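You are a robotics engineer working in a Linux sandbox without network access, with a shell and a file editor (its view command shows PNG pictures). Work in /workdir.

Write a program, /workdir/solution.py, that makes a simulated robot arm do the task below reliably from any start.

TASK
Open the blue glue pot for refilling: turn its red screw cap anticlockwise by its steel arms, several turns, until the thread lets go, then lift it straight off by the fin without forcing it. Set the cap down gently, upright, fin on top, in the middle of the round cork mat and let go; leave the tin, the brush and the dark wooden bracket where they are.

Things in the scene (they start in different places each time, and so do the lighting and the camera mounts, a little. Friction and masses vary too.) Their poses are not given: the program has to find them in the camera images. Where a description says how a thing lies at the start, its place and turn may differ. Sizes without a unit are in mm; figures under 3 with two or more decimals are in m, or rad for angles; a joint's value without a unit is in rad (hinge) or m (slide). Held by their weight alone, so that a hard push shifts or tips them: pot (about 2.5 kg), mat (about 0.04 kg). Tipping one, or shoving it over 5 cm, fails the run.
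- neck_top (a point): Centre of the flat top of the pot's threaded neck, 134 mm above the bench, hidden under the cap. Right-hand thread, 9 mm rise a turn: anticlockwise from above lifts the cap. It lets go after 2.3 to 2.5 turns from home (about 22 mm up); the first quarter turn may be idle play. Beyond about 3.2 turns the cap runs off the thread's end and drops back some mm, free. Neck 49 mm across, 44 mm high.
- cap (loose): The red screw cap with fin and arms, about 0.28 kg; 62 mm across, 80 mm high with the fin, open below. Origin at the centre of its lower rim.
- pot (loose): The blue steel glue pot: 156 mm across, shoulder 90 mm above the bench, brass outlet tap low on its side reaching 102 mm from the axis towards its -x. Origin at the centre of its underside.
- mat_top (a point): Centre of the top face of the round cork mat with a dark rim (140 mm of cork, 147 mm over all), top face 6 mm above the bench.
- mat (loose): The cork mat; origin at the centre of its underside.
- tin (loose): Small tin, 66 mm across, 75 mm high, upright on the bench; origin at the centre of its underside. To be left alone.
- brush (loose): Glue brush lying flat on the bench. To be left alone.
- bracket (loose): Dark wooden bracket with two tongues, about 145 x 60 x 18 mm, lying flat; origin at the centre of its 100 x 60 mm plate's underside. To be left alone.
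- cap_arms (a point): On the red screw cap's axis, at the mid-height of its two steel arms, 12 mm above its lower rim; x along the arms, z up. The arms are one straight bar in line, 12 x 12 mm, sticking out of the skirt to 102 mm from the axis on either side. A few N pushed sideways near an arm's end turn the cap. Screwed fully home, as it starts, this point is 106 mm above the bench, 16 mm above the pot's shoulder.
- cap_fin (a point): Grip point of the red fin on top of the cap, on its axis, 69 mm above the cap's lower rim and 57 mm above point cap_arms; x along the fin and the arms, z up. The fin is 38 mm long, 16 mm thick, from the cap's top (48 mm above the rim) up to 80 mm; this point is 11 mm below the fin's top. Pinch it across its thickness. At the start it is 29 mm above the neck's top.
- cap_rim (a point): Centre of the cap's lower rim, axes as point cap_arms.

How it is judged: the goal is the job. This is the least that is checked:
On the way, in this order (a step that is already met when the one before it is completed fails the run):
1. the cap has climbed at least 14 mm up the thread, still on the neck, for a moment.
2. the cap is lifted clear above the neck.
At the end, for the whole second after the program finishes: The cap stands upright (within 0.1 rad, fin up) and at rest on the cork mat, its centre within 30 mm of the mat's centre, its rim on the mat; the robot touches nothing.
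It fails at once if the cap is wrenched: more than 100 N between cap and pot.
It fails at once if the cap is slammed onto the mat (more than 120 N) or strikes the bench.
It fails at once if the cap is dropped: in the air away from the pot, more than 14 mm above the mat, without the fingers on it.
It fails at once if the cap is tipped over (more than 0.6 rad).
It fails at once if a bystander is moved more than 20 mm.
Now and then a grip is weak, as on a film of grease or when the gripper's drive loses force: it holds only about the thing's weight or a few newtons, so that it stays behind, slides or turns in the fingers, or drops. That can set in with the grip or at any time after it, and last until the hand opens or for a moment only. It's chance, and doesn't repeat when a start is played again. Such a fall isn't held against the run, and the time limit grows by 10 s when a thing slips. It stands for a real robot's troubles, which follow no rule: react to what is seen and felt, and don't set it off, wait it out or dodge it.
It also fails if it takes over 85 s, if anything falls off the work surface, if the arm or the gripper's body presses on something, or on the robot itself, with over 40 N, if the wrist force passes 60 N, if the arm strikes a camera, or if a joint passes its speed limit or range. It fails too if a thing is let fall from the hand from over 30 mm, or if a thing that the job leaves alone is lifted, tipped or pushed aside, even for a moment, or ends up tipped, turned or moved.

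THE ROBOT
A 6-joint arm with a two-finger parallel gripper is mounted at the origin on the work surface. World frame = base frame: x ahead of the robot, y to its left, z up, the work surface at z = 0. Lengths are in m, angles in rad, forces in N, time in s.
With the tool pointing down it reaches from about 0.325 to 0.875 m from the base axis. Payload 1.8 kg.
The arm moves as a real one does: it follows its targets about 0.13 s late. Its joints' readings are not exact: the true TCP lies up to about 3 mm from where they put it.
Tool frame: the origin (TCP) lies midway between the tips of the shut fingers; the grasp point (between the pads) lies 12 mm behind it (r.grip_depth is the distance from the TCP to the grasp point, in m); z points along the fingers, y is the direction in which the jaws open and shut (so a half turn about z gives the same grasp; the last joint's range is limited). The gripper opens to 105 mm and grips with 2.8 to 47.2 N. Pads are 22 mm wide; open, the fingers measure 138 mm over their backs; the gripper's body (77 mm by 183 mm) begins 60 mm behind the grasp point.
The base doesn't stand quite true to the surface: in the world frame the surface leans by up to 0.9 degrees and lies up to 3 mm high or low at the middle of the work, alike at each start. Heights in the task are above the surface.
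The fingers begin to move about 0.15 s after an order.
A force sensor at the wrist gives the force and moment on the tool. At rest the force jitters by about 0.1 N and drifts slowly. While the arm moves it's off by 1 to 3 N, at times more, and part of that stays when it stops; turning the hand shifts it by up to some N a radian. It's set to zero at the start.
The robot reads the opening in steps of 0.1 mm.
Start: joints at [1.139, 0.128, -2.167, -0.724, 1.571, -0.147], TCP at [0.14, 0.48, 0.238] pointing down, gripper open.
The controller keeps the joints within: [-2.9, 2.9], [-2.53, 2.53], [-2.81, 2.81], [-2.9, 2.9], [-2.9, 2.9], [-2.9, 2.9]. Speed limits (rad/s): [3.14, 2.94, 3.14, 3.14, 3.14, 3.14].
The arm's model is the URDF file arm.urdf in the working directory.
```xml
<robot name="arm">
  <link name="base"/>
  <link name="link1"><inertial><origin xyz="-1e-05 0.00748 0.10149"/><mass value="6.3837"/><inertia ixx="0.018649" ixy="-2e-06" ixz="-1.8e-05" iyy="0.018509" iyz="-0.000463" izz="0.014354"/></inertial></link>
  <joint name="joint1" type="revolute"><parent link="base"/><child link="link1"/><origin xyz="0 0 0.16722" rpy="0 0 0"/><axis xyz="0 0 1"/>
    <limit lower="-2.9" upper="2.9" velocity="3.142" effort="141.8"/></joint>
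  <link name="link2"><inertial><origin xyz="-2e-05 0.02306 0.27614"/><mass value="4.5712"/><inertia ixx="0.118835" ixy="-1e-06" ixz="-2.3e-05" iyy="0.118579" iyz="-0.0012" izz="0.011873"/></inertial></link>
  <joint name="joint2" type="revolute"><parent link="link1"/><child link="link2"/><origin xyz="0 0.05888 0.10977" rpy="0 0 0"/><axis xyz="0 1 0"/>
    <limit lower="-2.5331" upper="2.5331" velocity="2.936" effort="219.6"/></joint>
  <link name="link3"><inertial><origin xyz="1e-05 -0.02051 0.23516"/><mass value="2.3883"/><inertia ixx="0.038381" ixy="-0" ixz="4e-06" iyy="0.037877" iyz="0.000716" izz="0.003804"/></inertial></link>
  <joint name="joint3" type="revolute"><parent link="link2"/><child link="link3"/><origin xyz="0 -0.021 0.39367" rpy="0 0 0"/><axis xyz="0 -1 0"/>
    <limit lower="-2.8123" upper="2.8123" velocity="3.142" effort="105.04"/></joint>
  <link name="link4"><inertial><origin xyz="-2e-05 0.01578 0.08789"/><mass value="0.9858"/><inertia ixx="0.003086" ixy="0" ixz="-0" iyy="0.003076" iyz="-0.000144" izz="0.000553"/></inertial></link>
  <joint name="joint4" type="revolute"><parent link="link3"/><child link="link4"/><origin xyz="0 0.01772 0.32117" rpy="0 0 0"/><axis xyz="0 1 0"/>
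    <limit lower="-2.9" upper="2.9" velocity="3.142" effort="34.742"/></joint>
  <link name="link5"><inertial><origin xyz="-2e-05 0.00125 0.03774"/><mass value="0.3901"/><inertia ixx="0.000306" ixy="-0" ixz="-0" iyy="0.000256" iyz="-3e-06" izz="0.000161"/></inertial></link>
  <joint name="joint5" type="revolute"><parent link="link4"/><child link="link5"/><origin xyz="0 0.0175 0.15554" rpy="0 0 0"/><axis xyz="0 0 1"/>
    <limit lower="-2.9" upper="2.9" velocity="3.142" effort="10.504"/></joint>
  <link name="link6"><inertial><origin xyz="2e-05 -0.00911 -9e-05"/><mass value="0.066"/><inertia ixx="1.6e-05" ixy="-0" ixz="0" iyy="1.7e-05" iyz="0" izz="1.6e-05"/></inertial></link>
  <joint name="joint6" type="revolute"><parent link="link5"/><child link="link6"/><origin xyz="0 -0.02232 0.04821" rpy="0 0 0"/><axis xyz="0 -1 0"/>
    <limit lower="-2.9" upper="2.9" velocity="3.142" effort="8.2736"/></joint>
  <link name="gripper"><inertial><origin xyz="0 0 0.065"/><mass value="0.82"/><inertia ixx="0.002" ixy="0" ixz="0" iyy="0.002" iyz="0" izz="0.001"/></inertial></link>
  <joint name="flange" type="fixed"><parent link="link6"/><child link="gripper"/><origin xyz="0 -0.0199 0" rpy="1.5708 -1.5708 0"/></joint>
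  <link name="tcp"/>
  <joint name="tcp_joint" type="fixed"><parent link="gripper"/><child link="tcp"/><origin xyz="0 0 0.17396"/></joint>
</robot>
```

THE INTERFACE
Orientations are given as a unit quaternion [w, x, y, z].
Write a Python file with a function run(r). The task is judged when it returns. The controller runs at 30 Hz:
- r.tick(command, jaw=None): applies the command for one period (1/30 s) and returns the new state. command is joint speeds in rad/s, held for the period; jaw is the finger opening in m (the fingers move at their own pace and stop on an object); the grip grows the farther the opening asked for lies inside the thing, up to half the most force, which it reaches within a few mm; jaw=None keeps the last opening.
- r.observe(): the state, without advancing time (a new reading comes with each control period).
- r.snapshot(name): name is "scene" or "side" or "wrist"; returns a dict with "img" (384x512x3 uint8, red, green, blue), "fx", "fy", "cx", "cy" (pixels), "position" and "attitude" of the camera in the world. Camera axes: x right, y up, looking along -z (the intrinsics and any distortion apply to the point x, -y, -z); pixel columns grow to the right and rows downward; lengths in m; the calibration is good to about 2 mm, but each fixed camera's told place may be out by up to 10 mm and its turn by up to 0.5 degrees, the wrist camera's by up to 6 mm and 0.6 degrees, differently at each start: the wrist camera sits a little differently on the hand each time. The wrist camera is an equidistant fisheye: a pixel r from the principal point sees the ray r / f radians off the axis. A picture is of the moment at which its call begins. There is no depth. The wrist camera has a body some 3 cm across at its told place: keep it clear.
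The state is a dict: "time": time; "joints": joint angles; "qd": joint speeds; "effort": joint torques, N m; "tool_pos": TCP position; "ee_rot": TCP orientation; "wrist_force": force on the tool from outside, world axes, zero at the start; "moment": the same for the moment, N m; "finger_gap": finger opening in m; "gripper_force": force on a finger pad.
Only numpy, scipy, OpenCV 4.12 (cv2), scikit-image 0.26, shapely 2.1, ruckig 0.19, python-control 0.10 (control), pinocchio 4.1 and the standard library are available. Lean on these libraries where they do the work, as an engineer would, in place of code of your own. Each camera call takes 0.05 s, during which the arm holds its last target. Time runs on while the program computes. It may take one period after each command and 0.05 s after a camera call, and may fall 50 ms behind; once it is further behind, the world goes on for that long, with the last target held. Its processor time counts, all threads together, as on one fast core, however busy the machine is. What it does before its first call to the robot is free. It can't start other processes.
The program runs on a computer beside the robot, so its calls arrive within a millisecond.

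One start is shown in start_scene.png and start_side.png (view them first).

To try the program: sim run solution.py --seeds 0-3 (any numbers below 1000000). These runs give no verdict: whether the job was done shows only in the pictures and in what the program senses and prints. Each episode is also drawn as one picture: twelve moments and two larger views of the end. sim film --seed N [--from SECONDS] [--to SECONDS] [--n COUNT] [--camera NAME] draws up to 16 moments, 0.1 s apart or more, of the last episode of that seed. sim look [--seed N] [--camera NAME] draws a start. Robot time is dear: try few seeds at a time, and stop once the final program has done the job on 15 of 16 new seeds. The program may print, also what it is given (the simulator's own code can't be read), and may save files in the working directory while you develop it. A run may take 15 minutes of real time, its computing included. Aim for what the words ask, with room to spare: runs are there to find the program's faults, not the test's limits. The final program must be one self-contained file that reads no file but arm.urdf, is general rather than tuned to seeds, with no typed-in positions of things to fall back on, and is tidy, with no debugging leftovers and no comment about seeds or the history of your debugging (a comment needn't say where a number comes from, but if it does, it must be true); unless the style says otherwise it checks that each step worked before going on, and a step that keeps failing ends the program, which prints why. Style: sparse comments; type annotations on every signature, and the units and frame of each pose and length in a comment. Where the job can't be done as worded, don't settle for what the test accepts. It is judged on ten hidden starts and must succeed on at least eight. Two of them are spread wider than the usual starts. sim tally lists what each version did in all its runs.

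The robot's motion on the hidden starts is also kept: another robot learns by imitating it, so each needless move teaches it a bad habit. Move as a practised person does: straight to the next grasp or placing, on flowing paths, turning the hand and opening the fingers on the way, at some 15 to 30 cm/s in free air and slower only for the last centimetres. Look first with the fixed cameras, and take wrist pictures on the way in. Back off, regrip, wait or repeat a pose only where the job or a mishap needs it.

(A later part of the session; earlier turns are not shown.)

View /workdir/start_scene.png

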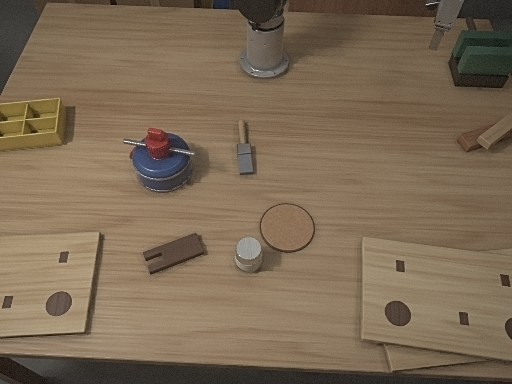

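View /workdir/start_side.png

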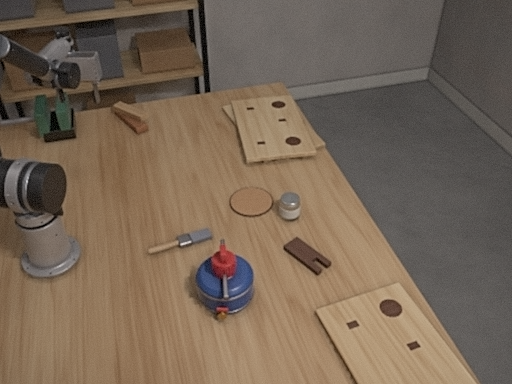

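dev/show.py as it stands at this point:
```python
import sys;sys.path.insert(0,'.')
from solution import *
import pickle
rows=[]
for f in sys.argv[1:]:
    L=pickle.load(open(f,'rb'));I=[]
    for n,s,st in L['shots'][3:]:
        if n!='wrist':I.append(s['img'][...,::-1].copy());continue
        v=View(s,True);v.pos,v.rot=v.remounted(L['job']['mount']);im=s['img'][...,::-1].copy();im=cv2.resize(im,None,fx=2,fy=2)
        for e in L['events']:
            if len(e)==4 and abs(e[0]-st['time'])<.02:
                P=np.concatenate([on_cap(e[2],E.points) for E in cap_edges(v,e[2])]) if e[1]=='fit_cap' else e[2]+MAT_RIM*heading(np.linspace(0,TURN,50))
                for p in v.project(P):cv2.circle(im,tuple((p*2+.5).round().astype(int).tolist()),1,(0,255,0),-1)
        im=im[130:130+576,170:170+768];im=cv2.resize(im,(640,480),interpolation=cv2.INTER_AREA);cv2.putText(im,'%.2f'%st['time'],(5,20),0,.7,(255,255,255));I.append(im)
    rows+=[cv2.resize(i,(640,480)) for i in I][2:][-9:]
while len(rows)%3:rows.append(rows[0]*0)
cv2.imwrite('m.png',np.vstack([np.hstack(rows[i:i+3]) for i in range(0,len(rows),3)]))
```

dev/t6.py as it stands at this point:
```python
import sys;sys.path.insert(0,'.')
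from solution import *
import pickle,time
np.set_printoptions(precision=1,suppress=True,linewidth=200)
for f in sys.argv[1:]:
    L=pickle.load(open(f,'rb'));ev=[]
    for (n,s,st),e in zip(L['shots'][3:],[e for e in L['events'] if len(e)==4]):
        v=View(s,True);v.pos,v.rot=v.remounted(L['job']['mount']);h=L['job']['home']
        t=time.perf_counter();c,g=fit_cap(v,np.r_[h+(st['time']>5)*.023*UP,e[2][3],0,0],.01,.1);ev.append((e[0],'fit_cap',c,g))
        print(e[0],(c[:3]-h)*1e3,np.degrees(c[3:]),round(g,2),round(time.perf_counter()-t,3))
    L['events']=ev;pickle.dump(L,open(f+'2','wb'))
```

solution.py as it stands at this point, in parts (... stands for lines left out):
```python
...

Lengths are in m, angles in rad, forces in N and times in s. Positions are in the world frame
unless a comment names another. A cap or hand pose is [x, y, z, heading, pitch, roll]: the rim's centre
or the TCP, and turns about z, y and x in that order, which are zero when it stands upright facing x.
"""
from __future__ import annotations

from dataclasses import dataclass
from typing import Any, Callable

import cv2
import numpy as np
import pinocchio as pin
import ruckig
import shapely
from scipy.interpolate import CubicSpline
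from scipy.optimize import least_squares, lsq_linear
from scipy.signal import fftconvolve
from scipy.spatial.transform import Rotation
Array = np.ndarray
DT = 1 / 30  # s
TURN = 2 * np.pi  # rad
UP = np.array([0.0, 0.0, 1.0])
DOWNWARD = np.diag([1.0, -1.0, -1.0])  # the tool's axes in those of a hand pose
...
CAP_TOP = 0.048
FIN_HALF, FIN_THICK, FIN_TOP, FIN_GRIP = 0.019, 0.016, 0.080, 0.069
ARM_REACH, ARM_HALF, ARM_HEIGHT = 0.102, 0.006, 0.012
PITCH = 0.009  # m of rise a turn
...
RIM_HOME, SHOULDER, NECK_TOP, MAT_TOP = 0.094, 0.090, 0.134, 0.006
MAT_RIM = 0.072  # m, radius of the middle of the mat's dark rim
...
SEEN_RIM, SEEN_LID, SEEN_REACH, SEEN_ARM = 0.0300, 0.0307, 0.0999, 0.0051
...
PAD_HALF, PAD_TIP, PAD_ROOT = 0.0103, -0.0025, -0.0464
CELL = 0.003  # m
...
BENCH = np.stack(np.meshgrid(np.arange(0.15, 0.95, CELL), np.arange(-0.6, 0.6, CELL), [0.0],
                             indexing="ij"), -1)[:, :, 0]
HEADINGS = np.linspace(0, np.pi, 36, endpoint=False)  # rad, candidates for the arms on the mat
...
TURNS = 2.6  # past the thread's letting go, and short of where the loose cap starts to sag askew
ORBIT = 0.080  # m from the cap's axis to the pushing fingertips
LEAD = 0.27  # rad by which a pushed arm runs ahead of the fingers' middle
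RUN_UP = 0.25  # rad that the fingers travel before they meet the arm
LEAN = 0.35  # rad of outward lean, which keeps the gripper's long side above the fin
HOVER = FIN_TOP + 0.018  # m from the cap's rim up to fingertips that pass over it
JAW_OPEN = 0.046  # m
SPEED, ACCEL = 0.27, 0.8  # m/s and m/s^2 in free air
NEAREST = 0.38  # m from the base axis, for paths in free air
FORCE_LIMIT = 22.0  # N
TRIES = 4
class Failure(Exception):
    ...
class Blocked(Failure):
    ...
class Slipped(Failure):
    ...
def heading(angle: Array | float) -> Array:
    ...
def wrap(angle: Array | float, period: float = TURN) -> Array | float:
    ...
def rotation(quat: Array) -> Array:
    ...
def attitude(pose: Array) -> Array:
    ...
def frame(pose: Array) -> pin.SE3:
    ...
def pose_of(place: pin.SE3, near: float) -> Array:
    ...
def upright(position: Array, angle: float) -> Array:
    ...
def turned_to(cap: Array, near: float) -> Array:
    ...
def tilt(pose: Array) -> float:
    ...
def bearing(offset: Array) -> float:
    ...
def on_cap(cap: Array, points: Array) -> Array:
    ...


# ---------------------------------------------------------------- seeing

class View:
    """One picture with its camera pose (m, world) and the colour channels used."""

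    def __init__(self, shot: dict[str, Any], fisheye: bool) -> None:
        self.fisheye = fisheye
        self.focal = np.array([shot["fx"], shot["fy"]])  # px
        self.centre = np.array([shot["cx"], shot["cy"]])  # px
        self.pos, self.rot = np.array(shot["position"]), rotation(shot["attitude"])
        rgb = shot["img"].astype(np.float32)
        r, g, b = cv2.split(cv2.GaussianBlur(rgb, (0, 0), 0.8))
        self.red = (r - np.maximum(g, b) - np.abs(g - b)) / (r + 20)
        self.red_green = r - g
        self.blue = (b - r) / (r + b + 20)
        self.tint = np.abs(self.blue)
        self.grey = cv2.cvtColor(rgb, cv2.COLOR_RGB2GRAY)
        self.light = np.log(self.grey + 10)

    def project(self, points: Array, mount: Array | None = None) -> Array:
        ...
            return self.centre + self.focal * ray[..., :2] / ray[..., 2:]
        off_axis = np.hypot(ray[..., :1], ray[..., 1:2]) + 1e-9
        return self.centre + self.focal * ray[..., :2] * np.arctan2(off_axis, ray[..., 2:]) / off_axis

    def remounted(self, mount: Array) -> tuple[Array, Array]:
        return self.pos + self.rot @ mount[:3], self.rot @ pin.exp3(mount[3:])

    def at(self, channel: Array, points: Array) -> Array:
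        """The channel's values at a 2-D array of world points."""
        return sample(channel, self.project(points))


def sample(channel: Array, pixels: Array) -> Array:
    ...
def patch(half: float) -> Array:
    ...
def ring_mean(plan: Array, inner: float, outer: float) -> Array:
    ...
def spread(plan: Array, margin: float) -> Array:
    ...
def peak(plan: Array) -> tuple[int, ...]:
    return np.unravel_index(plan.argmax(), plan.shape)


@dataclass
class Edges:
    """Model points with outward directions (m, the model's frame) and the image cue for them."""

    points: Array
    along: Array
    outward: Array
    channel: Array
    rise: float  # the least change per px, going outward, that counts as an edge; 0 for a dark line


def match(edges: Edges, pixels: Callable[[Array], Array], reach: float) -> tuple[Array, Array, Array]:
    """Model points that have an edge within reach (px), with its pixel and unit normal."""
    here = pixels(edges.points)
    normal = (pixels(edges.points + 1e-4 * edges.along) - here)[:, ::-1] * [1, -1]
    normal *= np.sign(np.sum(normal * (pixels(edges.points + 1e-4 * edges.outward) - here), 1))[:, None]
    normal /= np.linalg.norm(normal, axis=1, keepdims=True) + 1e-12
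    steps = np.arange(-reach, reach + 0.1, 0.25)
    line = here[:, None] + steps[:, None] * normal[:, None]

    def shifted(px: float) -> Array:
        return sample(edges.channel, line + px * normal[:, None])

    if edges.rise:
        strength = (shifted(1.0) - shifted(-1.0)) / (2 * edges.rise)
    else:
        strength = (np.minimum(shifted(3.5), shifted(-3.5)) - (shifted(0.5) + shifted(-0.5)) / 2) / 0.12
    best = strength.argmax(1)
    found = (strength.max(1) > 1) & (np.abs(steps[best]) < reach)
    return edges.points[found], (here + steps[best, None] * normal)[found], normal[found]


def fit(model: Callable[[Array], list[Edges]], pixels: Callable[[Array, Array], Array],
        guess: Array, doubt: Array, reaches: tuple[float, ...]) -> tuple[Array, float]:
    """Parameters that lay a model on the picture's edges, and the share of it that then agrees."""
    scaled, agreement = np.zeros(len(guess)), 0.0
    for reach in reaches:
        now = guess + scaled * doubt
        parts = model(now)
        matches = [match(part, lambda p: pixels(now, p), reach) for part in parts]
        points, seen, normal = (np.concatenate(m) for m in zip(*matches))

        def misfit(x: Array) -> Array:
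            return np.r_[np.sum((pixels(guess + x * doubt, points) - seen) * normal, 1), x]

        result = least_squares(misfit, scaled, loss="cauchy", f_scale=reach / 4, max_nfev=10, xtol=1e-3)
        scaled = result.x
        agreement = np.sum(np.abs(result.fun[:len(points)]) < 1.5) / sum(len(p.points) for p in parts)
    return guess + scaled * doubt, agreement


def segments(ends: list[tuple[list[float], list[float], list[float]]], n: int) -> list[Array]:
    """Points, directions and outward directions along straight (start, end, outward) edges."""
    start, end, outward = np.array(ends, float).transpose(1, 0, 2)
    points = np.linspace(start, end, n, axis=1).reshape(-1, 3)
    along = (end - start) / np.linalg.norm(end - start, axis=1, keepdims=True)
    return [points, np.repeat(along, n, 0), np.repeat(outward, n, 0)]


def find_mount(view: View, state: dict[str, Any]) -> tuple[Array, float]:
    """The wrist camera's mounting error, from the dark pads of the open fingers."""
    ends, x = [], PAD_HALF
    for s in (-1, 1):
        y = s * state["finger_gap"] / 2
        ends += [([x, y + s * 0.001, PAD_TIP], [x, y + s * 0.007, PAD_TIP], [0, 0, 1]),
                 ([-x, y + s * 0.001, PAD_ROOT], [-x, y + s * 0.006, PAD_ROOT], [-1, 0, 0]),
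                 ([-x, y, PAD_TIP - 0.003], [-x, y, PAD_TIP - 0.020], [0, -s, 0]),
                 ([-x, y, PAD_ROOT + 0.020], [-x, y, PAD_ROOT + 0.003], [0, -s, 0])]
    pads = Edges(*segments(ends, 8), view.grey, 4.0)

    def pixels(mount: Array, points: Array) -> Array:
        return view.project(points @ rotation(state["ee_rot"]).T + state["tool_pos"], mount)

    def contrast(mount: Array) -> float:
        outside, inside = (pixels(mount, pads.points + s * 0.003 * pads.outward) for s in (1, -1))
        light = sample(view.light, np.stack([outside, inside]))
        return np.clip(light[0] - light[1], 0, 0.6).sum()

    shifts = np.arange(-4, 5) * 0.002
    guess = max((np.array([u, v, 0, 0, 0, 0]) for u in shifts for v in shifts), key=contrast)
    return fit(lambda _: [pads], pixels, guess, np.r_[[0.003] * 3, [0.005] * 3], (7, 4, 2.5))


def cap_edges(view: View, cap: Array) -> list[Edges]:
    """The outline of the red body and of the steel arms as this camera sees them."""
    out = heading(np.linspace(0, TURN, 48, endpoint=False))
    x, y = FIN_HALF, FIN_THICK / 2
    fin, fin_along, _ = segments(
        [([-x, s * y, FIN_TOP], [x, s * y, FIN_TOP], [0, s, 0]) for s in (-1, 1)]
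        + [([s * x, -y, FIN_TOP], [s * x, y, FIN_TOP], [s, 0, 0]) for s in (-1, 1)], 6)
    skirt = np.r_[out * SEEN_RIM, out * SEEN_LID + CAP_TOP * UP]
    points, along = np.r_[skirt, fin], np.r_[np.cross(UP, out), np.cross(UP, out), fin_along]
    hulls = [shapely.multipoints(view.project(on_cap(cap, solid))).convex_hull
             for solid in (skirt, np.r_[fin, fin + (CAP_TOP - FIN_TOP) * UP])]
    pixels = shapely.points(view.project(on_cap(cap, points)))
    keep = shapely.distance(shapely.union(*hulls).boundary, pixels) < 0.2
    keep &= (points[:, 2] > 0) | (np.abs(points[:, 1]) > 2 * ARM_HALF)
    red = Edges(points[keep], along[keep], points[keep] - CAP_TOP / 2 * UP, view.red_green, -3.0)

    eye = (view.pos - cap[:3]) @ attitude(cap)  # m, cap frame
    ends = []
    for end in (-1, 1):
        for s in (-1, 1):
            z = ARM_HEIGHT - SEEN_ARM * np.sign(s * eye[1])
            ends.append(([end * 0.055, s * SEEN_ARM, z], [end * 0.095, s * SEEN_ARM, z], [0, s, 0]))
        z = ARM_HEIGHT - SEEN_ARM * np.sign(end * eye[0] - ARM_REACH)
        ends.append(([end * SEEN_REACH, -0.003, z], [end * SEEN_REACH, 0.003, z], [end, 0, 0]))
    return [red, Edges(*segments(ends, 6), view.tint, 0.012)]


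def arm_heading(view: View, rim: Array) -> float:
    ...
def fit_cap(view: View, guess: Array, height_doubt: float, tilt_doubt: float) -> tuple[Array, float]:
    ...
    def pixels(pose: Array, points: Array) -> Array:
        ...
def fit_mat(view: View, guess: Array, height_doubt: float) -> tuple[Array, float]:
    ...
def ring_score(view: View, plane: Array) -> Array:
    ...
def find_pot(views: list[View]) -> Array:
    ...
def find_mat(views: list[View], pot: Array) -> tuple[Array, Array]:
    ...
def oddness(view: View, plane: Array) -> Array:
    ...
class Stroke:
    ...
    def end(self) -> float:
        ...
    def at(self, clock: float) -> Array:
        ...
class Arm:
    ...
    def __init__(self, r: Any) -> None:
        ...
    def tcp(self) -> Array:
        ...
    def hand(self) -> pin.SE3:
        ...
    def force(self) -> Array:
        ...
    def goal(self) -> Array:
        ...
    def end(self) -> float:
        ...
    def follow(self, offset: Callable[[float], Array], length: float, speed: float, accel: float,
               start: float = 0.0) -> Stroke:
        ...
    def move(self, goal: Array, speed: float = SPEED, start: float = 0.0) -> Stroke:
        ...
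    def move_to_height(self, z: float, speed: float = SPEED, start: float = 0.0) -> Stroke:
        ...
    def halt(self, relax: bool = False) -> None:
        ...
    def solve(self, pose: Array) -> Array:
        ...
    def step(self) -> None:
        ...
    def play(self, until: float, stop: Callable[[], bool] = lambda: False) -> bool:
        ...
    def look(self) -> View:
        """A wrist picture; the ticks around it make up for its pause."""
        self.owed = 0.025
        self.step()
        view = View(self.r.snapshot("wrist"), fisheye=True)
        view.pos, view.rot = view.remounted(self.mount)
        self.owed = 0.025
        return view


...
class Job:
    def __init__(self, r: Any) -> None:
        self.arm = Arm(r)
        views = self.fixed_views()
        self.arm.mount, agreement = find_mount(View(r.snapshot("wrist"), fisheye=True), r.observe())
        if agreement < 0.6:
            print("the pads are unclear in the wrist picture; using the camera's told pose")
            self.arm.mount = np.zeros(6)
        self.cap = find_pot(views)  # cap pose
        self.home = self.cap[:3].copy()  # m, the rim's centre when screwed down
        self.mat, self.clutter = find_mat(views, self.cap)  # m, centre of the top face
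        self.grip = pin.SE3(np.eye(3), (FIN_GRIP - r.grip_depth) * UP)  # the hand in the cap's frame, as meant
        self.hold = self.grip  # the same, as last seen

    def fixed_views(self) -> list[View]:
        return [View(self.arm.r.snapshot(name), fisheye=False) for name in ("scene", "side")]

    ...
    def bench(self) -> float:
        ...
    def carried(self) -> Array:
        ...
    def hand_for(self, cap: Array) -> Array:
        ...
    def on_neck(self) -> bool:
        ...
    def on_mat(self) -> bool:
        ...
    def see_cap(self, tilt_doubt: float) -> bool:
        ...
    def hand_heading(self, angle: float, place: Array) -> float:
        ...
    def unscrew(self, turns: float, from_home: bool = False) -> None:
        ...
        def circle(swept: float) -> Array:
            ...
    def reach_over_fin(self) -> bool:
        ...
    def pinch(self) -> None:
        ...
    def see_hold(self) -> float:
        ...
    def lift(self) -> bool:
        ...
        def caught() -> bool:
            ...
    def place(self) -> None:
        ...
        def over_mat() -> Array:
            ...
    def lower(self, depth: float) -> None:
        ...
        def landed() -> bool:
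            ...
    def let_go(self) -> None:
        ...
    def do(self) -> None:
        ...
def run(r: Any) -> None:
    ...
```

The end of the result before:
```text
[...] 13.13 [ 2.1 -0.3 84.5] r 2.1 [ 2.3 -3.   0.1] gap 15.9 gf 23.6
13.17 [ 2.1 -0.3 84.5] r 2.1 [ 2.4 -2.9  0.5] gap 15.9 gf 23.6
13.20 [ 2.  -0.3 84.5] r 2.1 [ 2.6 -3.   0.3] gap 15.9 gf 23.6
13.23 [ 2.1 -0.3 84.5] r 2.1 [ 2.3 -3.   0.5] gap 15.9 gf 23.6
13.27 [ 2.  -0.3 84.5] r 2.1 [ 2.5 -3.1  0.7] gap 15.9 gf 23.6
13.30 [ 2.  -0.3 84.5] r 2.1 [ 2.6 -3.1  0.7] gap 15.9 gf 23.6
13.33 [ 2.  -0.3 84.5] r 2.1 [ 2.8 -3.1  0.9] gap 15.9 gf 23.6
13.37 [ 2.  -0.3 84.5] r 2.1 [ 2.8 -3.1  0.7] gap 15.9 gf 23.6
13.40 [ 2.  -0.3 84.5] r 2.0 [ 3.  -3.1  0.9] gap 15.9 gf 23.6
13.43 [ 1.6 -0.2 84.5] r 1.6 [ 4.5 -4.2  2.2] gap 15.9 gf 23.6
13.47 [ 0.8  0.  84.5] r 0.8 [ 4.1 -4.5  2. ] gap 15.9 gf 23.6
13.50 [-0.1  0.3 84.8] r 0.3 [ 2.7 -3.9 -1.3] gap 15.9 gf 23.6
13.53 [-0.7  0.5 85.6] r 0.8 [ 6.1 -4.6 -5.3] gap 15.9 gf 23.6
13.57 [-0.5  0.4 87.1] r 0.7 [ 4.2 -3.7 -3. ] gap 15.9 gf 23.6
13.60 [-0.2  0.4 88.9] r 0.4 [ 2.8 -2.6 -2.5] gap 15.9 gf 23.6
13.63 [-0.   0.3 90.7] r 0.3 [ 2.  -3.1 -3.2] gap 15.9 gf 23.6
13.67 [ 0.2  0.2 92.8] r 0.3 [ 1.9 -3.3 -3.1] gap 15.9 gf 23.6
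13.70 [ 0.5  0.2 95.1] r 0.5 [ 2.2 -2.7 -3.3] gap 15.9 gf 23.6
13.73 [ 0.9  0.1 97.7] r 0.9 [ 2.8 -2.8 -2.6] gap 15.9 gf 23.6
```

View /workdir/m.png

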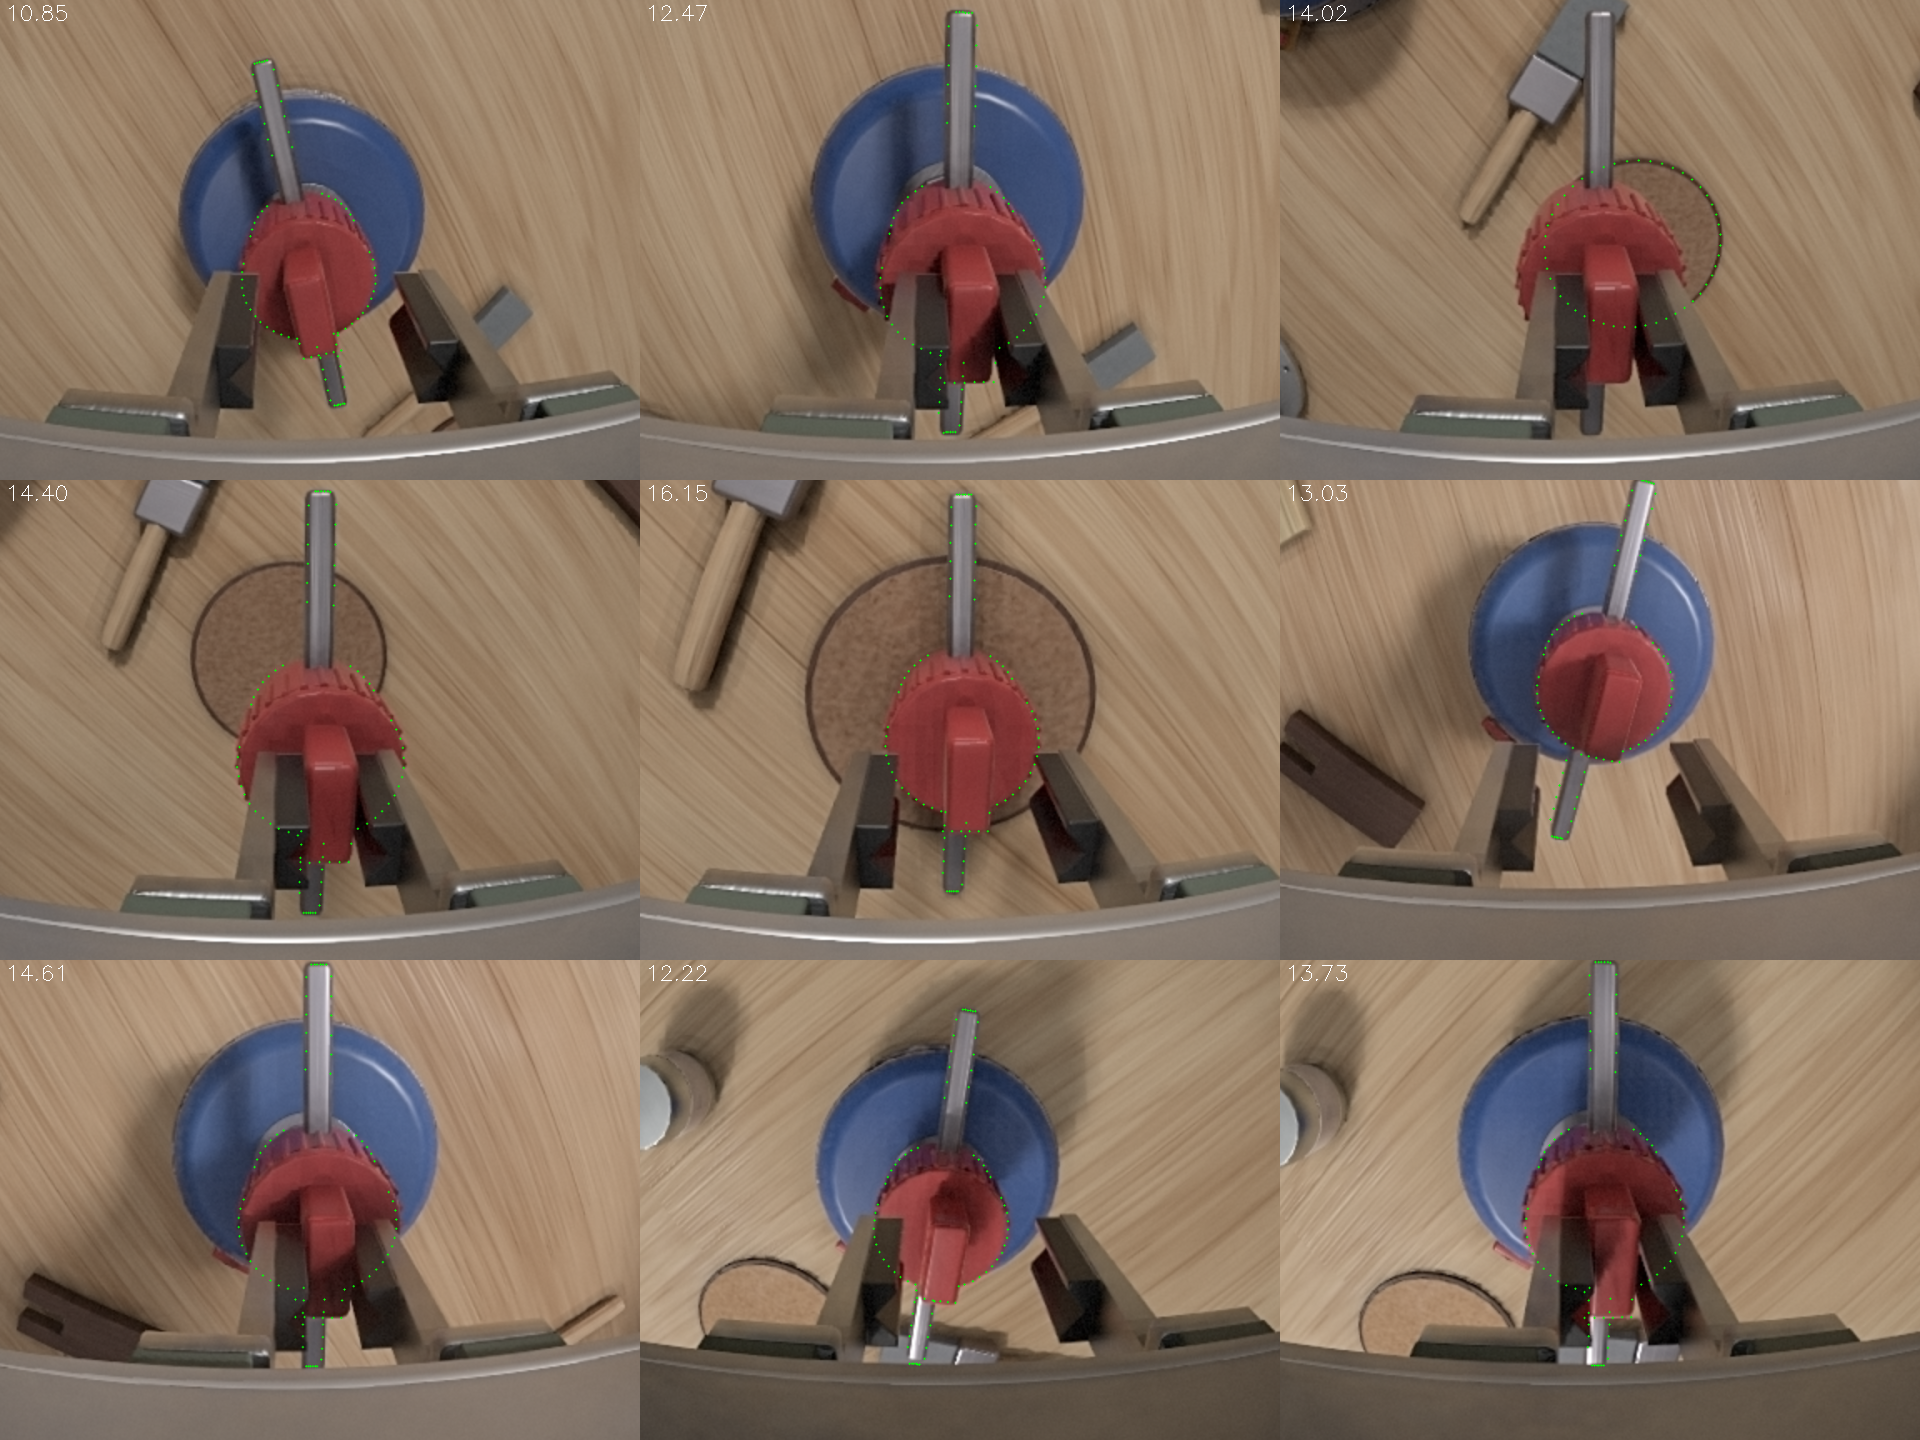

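```bash
cd /workdir; python3 - <<'E'
s=open('solution.py').read()
s=s.replace('''    def __init__(self, shot: dict[str, Any], fisheye: bool) -> None:
        self.fisheye = fisheye
''','''    def __init__(self, shot: dict[str, Any], state: dict[str, Any] | None = None) -> None:
        self.state = state  # the robot's, for a wrist picture
        self.fisheye = state is not None
''')
s=s.replace('''    def at(self, channel''','''    def shows(self, points: Array) -> Array:
        """Which world points lie in the picture with no part of the gripper before them."""
        shown = np.all(np.abs(self.project(points) / self.light.shape[::-1] - 0.5) < 0.49, axis=1)
        if not self.fisheye:
            return shown
        rot, tcp, y = rotation(self.state["ee_rot"]), self.state["tool_pos"], self.state["finger_gap"] / 2
        # Opposite corners of boxes that cover the fingers and the body, m, tool frame.
        boxes = np.array([[[-0.013, s * (y - 0.001), -0.11], [0.013, s * (y + 0.018), 0.001]] for s in (-1, 1)]
                         + [[[-0.039, -0.092, -0.16], [0.039, 0.092, -0.112]]])
        eye, rays = (self.pos - tcp) @ rot, (points - self.pos) @ rot
        cuts = (boxes - eye) / (rays[:, None, None] + 1e-12)
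        enter, leave = cuts.min(2).max(2), cuts.max(2).min(2)
        return shown & ~np.any((enter < leave) & (enter < 1) & (leave > 0), axis=1)

    def at(self, channel''')
s=s.replace('''0 for a dark line

''','''0 for a dark line

    def where(self, keep: Array) -> Edges:
        return Edges(self.points[keep], self.along[keep], self.outward[keep], self.channel, self.rise)

''',1)
s=s.replace("red = Edges(points[keep], along[keep], points[keep] - CAP_TOP / 2 * UP, view.red_green, -3.0)","red = Edges(points, along, points - CAP_TOP / 2 * UP, view.red_green, -3.0).where(keep)")
s=s.replace("    return [red, Edges(*segments(ends, 6), view.tint, 0.012)]","    steel = Edges(*segments(ends, 6), view.tint, 0.012)\n    return [part.where(view.shows(on_cap(cap, part.points))) for part in (red, steel)]")
s=s.replace('''    here = pixels(edges.points)
''','''    here = pixels(edges.points)
    if not len(here):
        return edges.points, here, here
''').replace("/ sum(len(p.points) for p in parts)","/ max(sum(len(p.points) for p in parts), 30)")
s=s.replace('View(self.r.snapshot("wrist"), fisheye=True)','View(self.r.snapshot("wrist"), self.state)').replace("View(self.arm.r.snapshot(name), fisheye=False)","View(self.arm.r.snapshot(name))")
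s=s.replace('find_mount(View(r.snapshot("wrist"), fisheye=True), r.observe())','find_mount(View(r.snapshot("wrist"), self.arm.state))')
s=s.replace("def find_mount(view: View, state: dict[str, Any])","def find_mount(view: View)").replace("ends, x = [], PAD_HALF","ends, x, state = [], PAD_HALF, view.state")
s=s.replace("import dataclass\n","import dataclass\n")
open('solution.py','w').write(s)
E
sed -i 's/View(s,True)/View(s,st)/' dev/show.py dev/t6.py dev/t7.py
cat > dev/t8.py <<'E'
import sys;sys.path.insert(0,'.')
from solution import *
import pickle,time
np.set_printoptions(precision=1,suppress=True,linewidth=200)
for f in sys.argv[1:]:
    L=pickle.load(open(f,'rb'));ev=[];print(f)
    for n,s,st in L['shots'][3:]:
        if n!='wrist':continue
        v=View(s,st);v.pos,v.rot=v.remounted(L['job']['mount'])
        if .01<st['finger_gap']<.02:
            H=pin.SE3(rotation(st['ee_rot'])@DOWNWARD,st['tool_pos']);g0=pose_of(H*pin.SE3(np.eye(3),-.057*UP),0)
            for dz in(0,.008):
                c,g=fit_cap(v,g0+[0,0,dz,0,0,0],.01,.05);print(round(st['time'],2),pose_of(H.inverse()*frame(c),0)*np.r_[[1e3]*3,[57.3]*3],round(g,2))
            ev.append((st['time'],'fit_cap',c,g))
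    L['events']=ev;pickle.dump(L,open(f+'2','wb'))
E
set -- $(grep -o 'data/r_.*pkl' out.txt); OMP_NUM_THREADS=1 python3 dev/t8.py $2 $3 $4; python3 dev/show.py ${2}2 ${3}2 ${4}2
```

View /workdir/m.png

```text
data/r_225107445.pkl
12.47 [ -1.9  -0.3 -58.2  -0.4   1.   -0.5] 0.69
12.47 [ -1.9  -0.3 -58.6  -0.4   0.7  -0.5] 0.69
14.02 [ -1.9  -0.4 -56.8  -1.    2.   -1.4] 0.62
14.02 [ -1.8  -0.5 -57.2  -0.9   1.6  -1.6] 0.63
14.4 [ -1.7  -0.3 -56.6  -0.2   2.7  -1.2] 0.87
14.4 [ -1.8  -0.3 -56.8  -0.2   2.7  -1.3] 0.87
data/r_225101957.pkl
14.61 [  1.6  -0.2 -60.3  -0.8   4.1  -1. ] 0.84
14.61 [  1.6  -0.1 -60.2  -0.8   4.1  -0.8] 0.84
data/r_225102649.pkl
13.73 [ -0.8  -0.2 -60.2   0.2   1.1  -0.5] 0.78
13.73 [ -0.7  -0.1 -60.2   0.1   1.1  -0.2] 0.85
```

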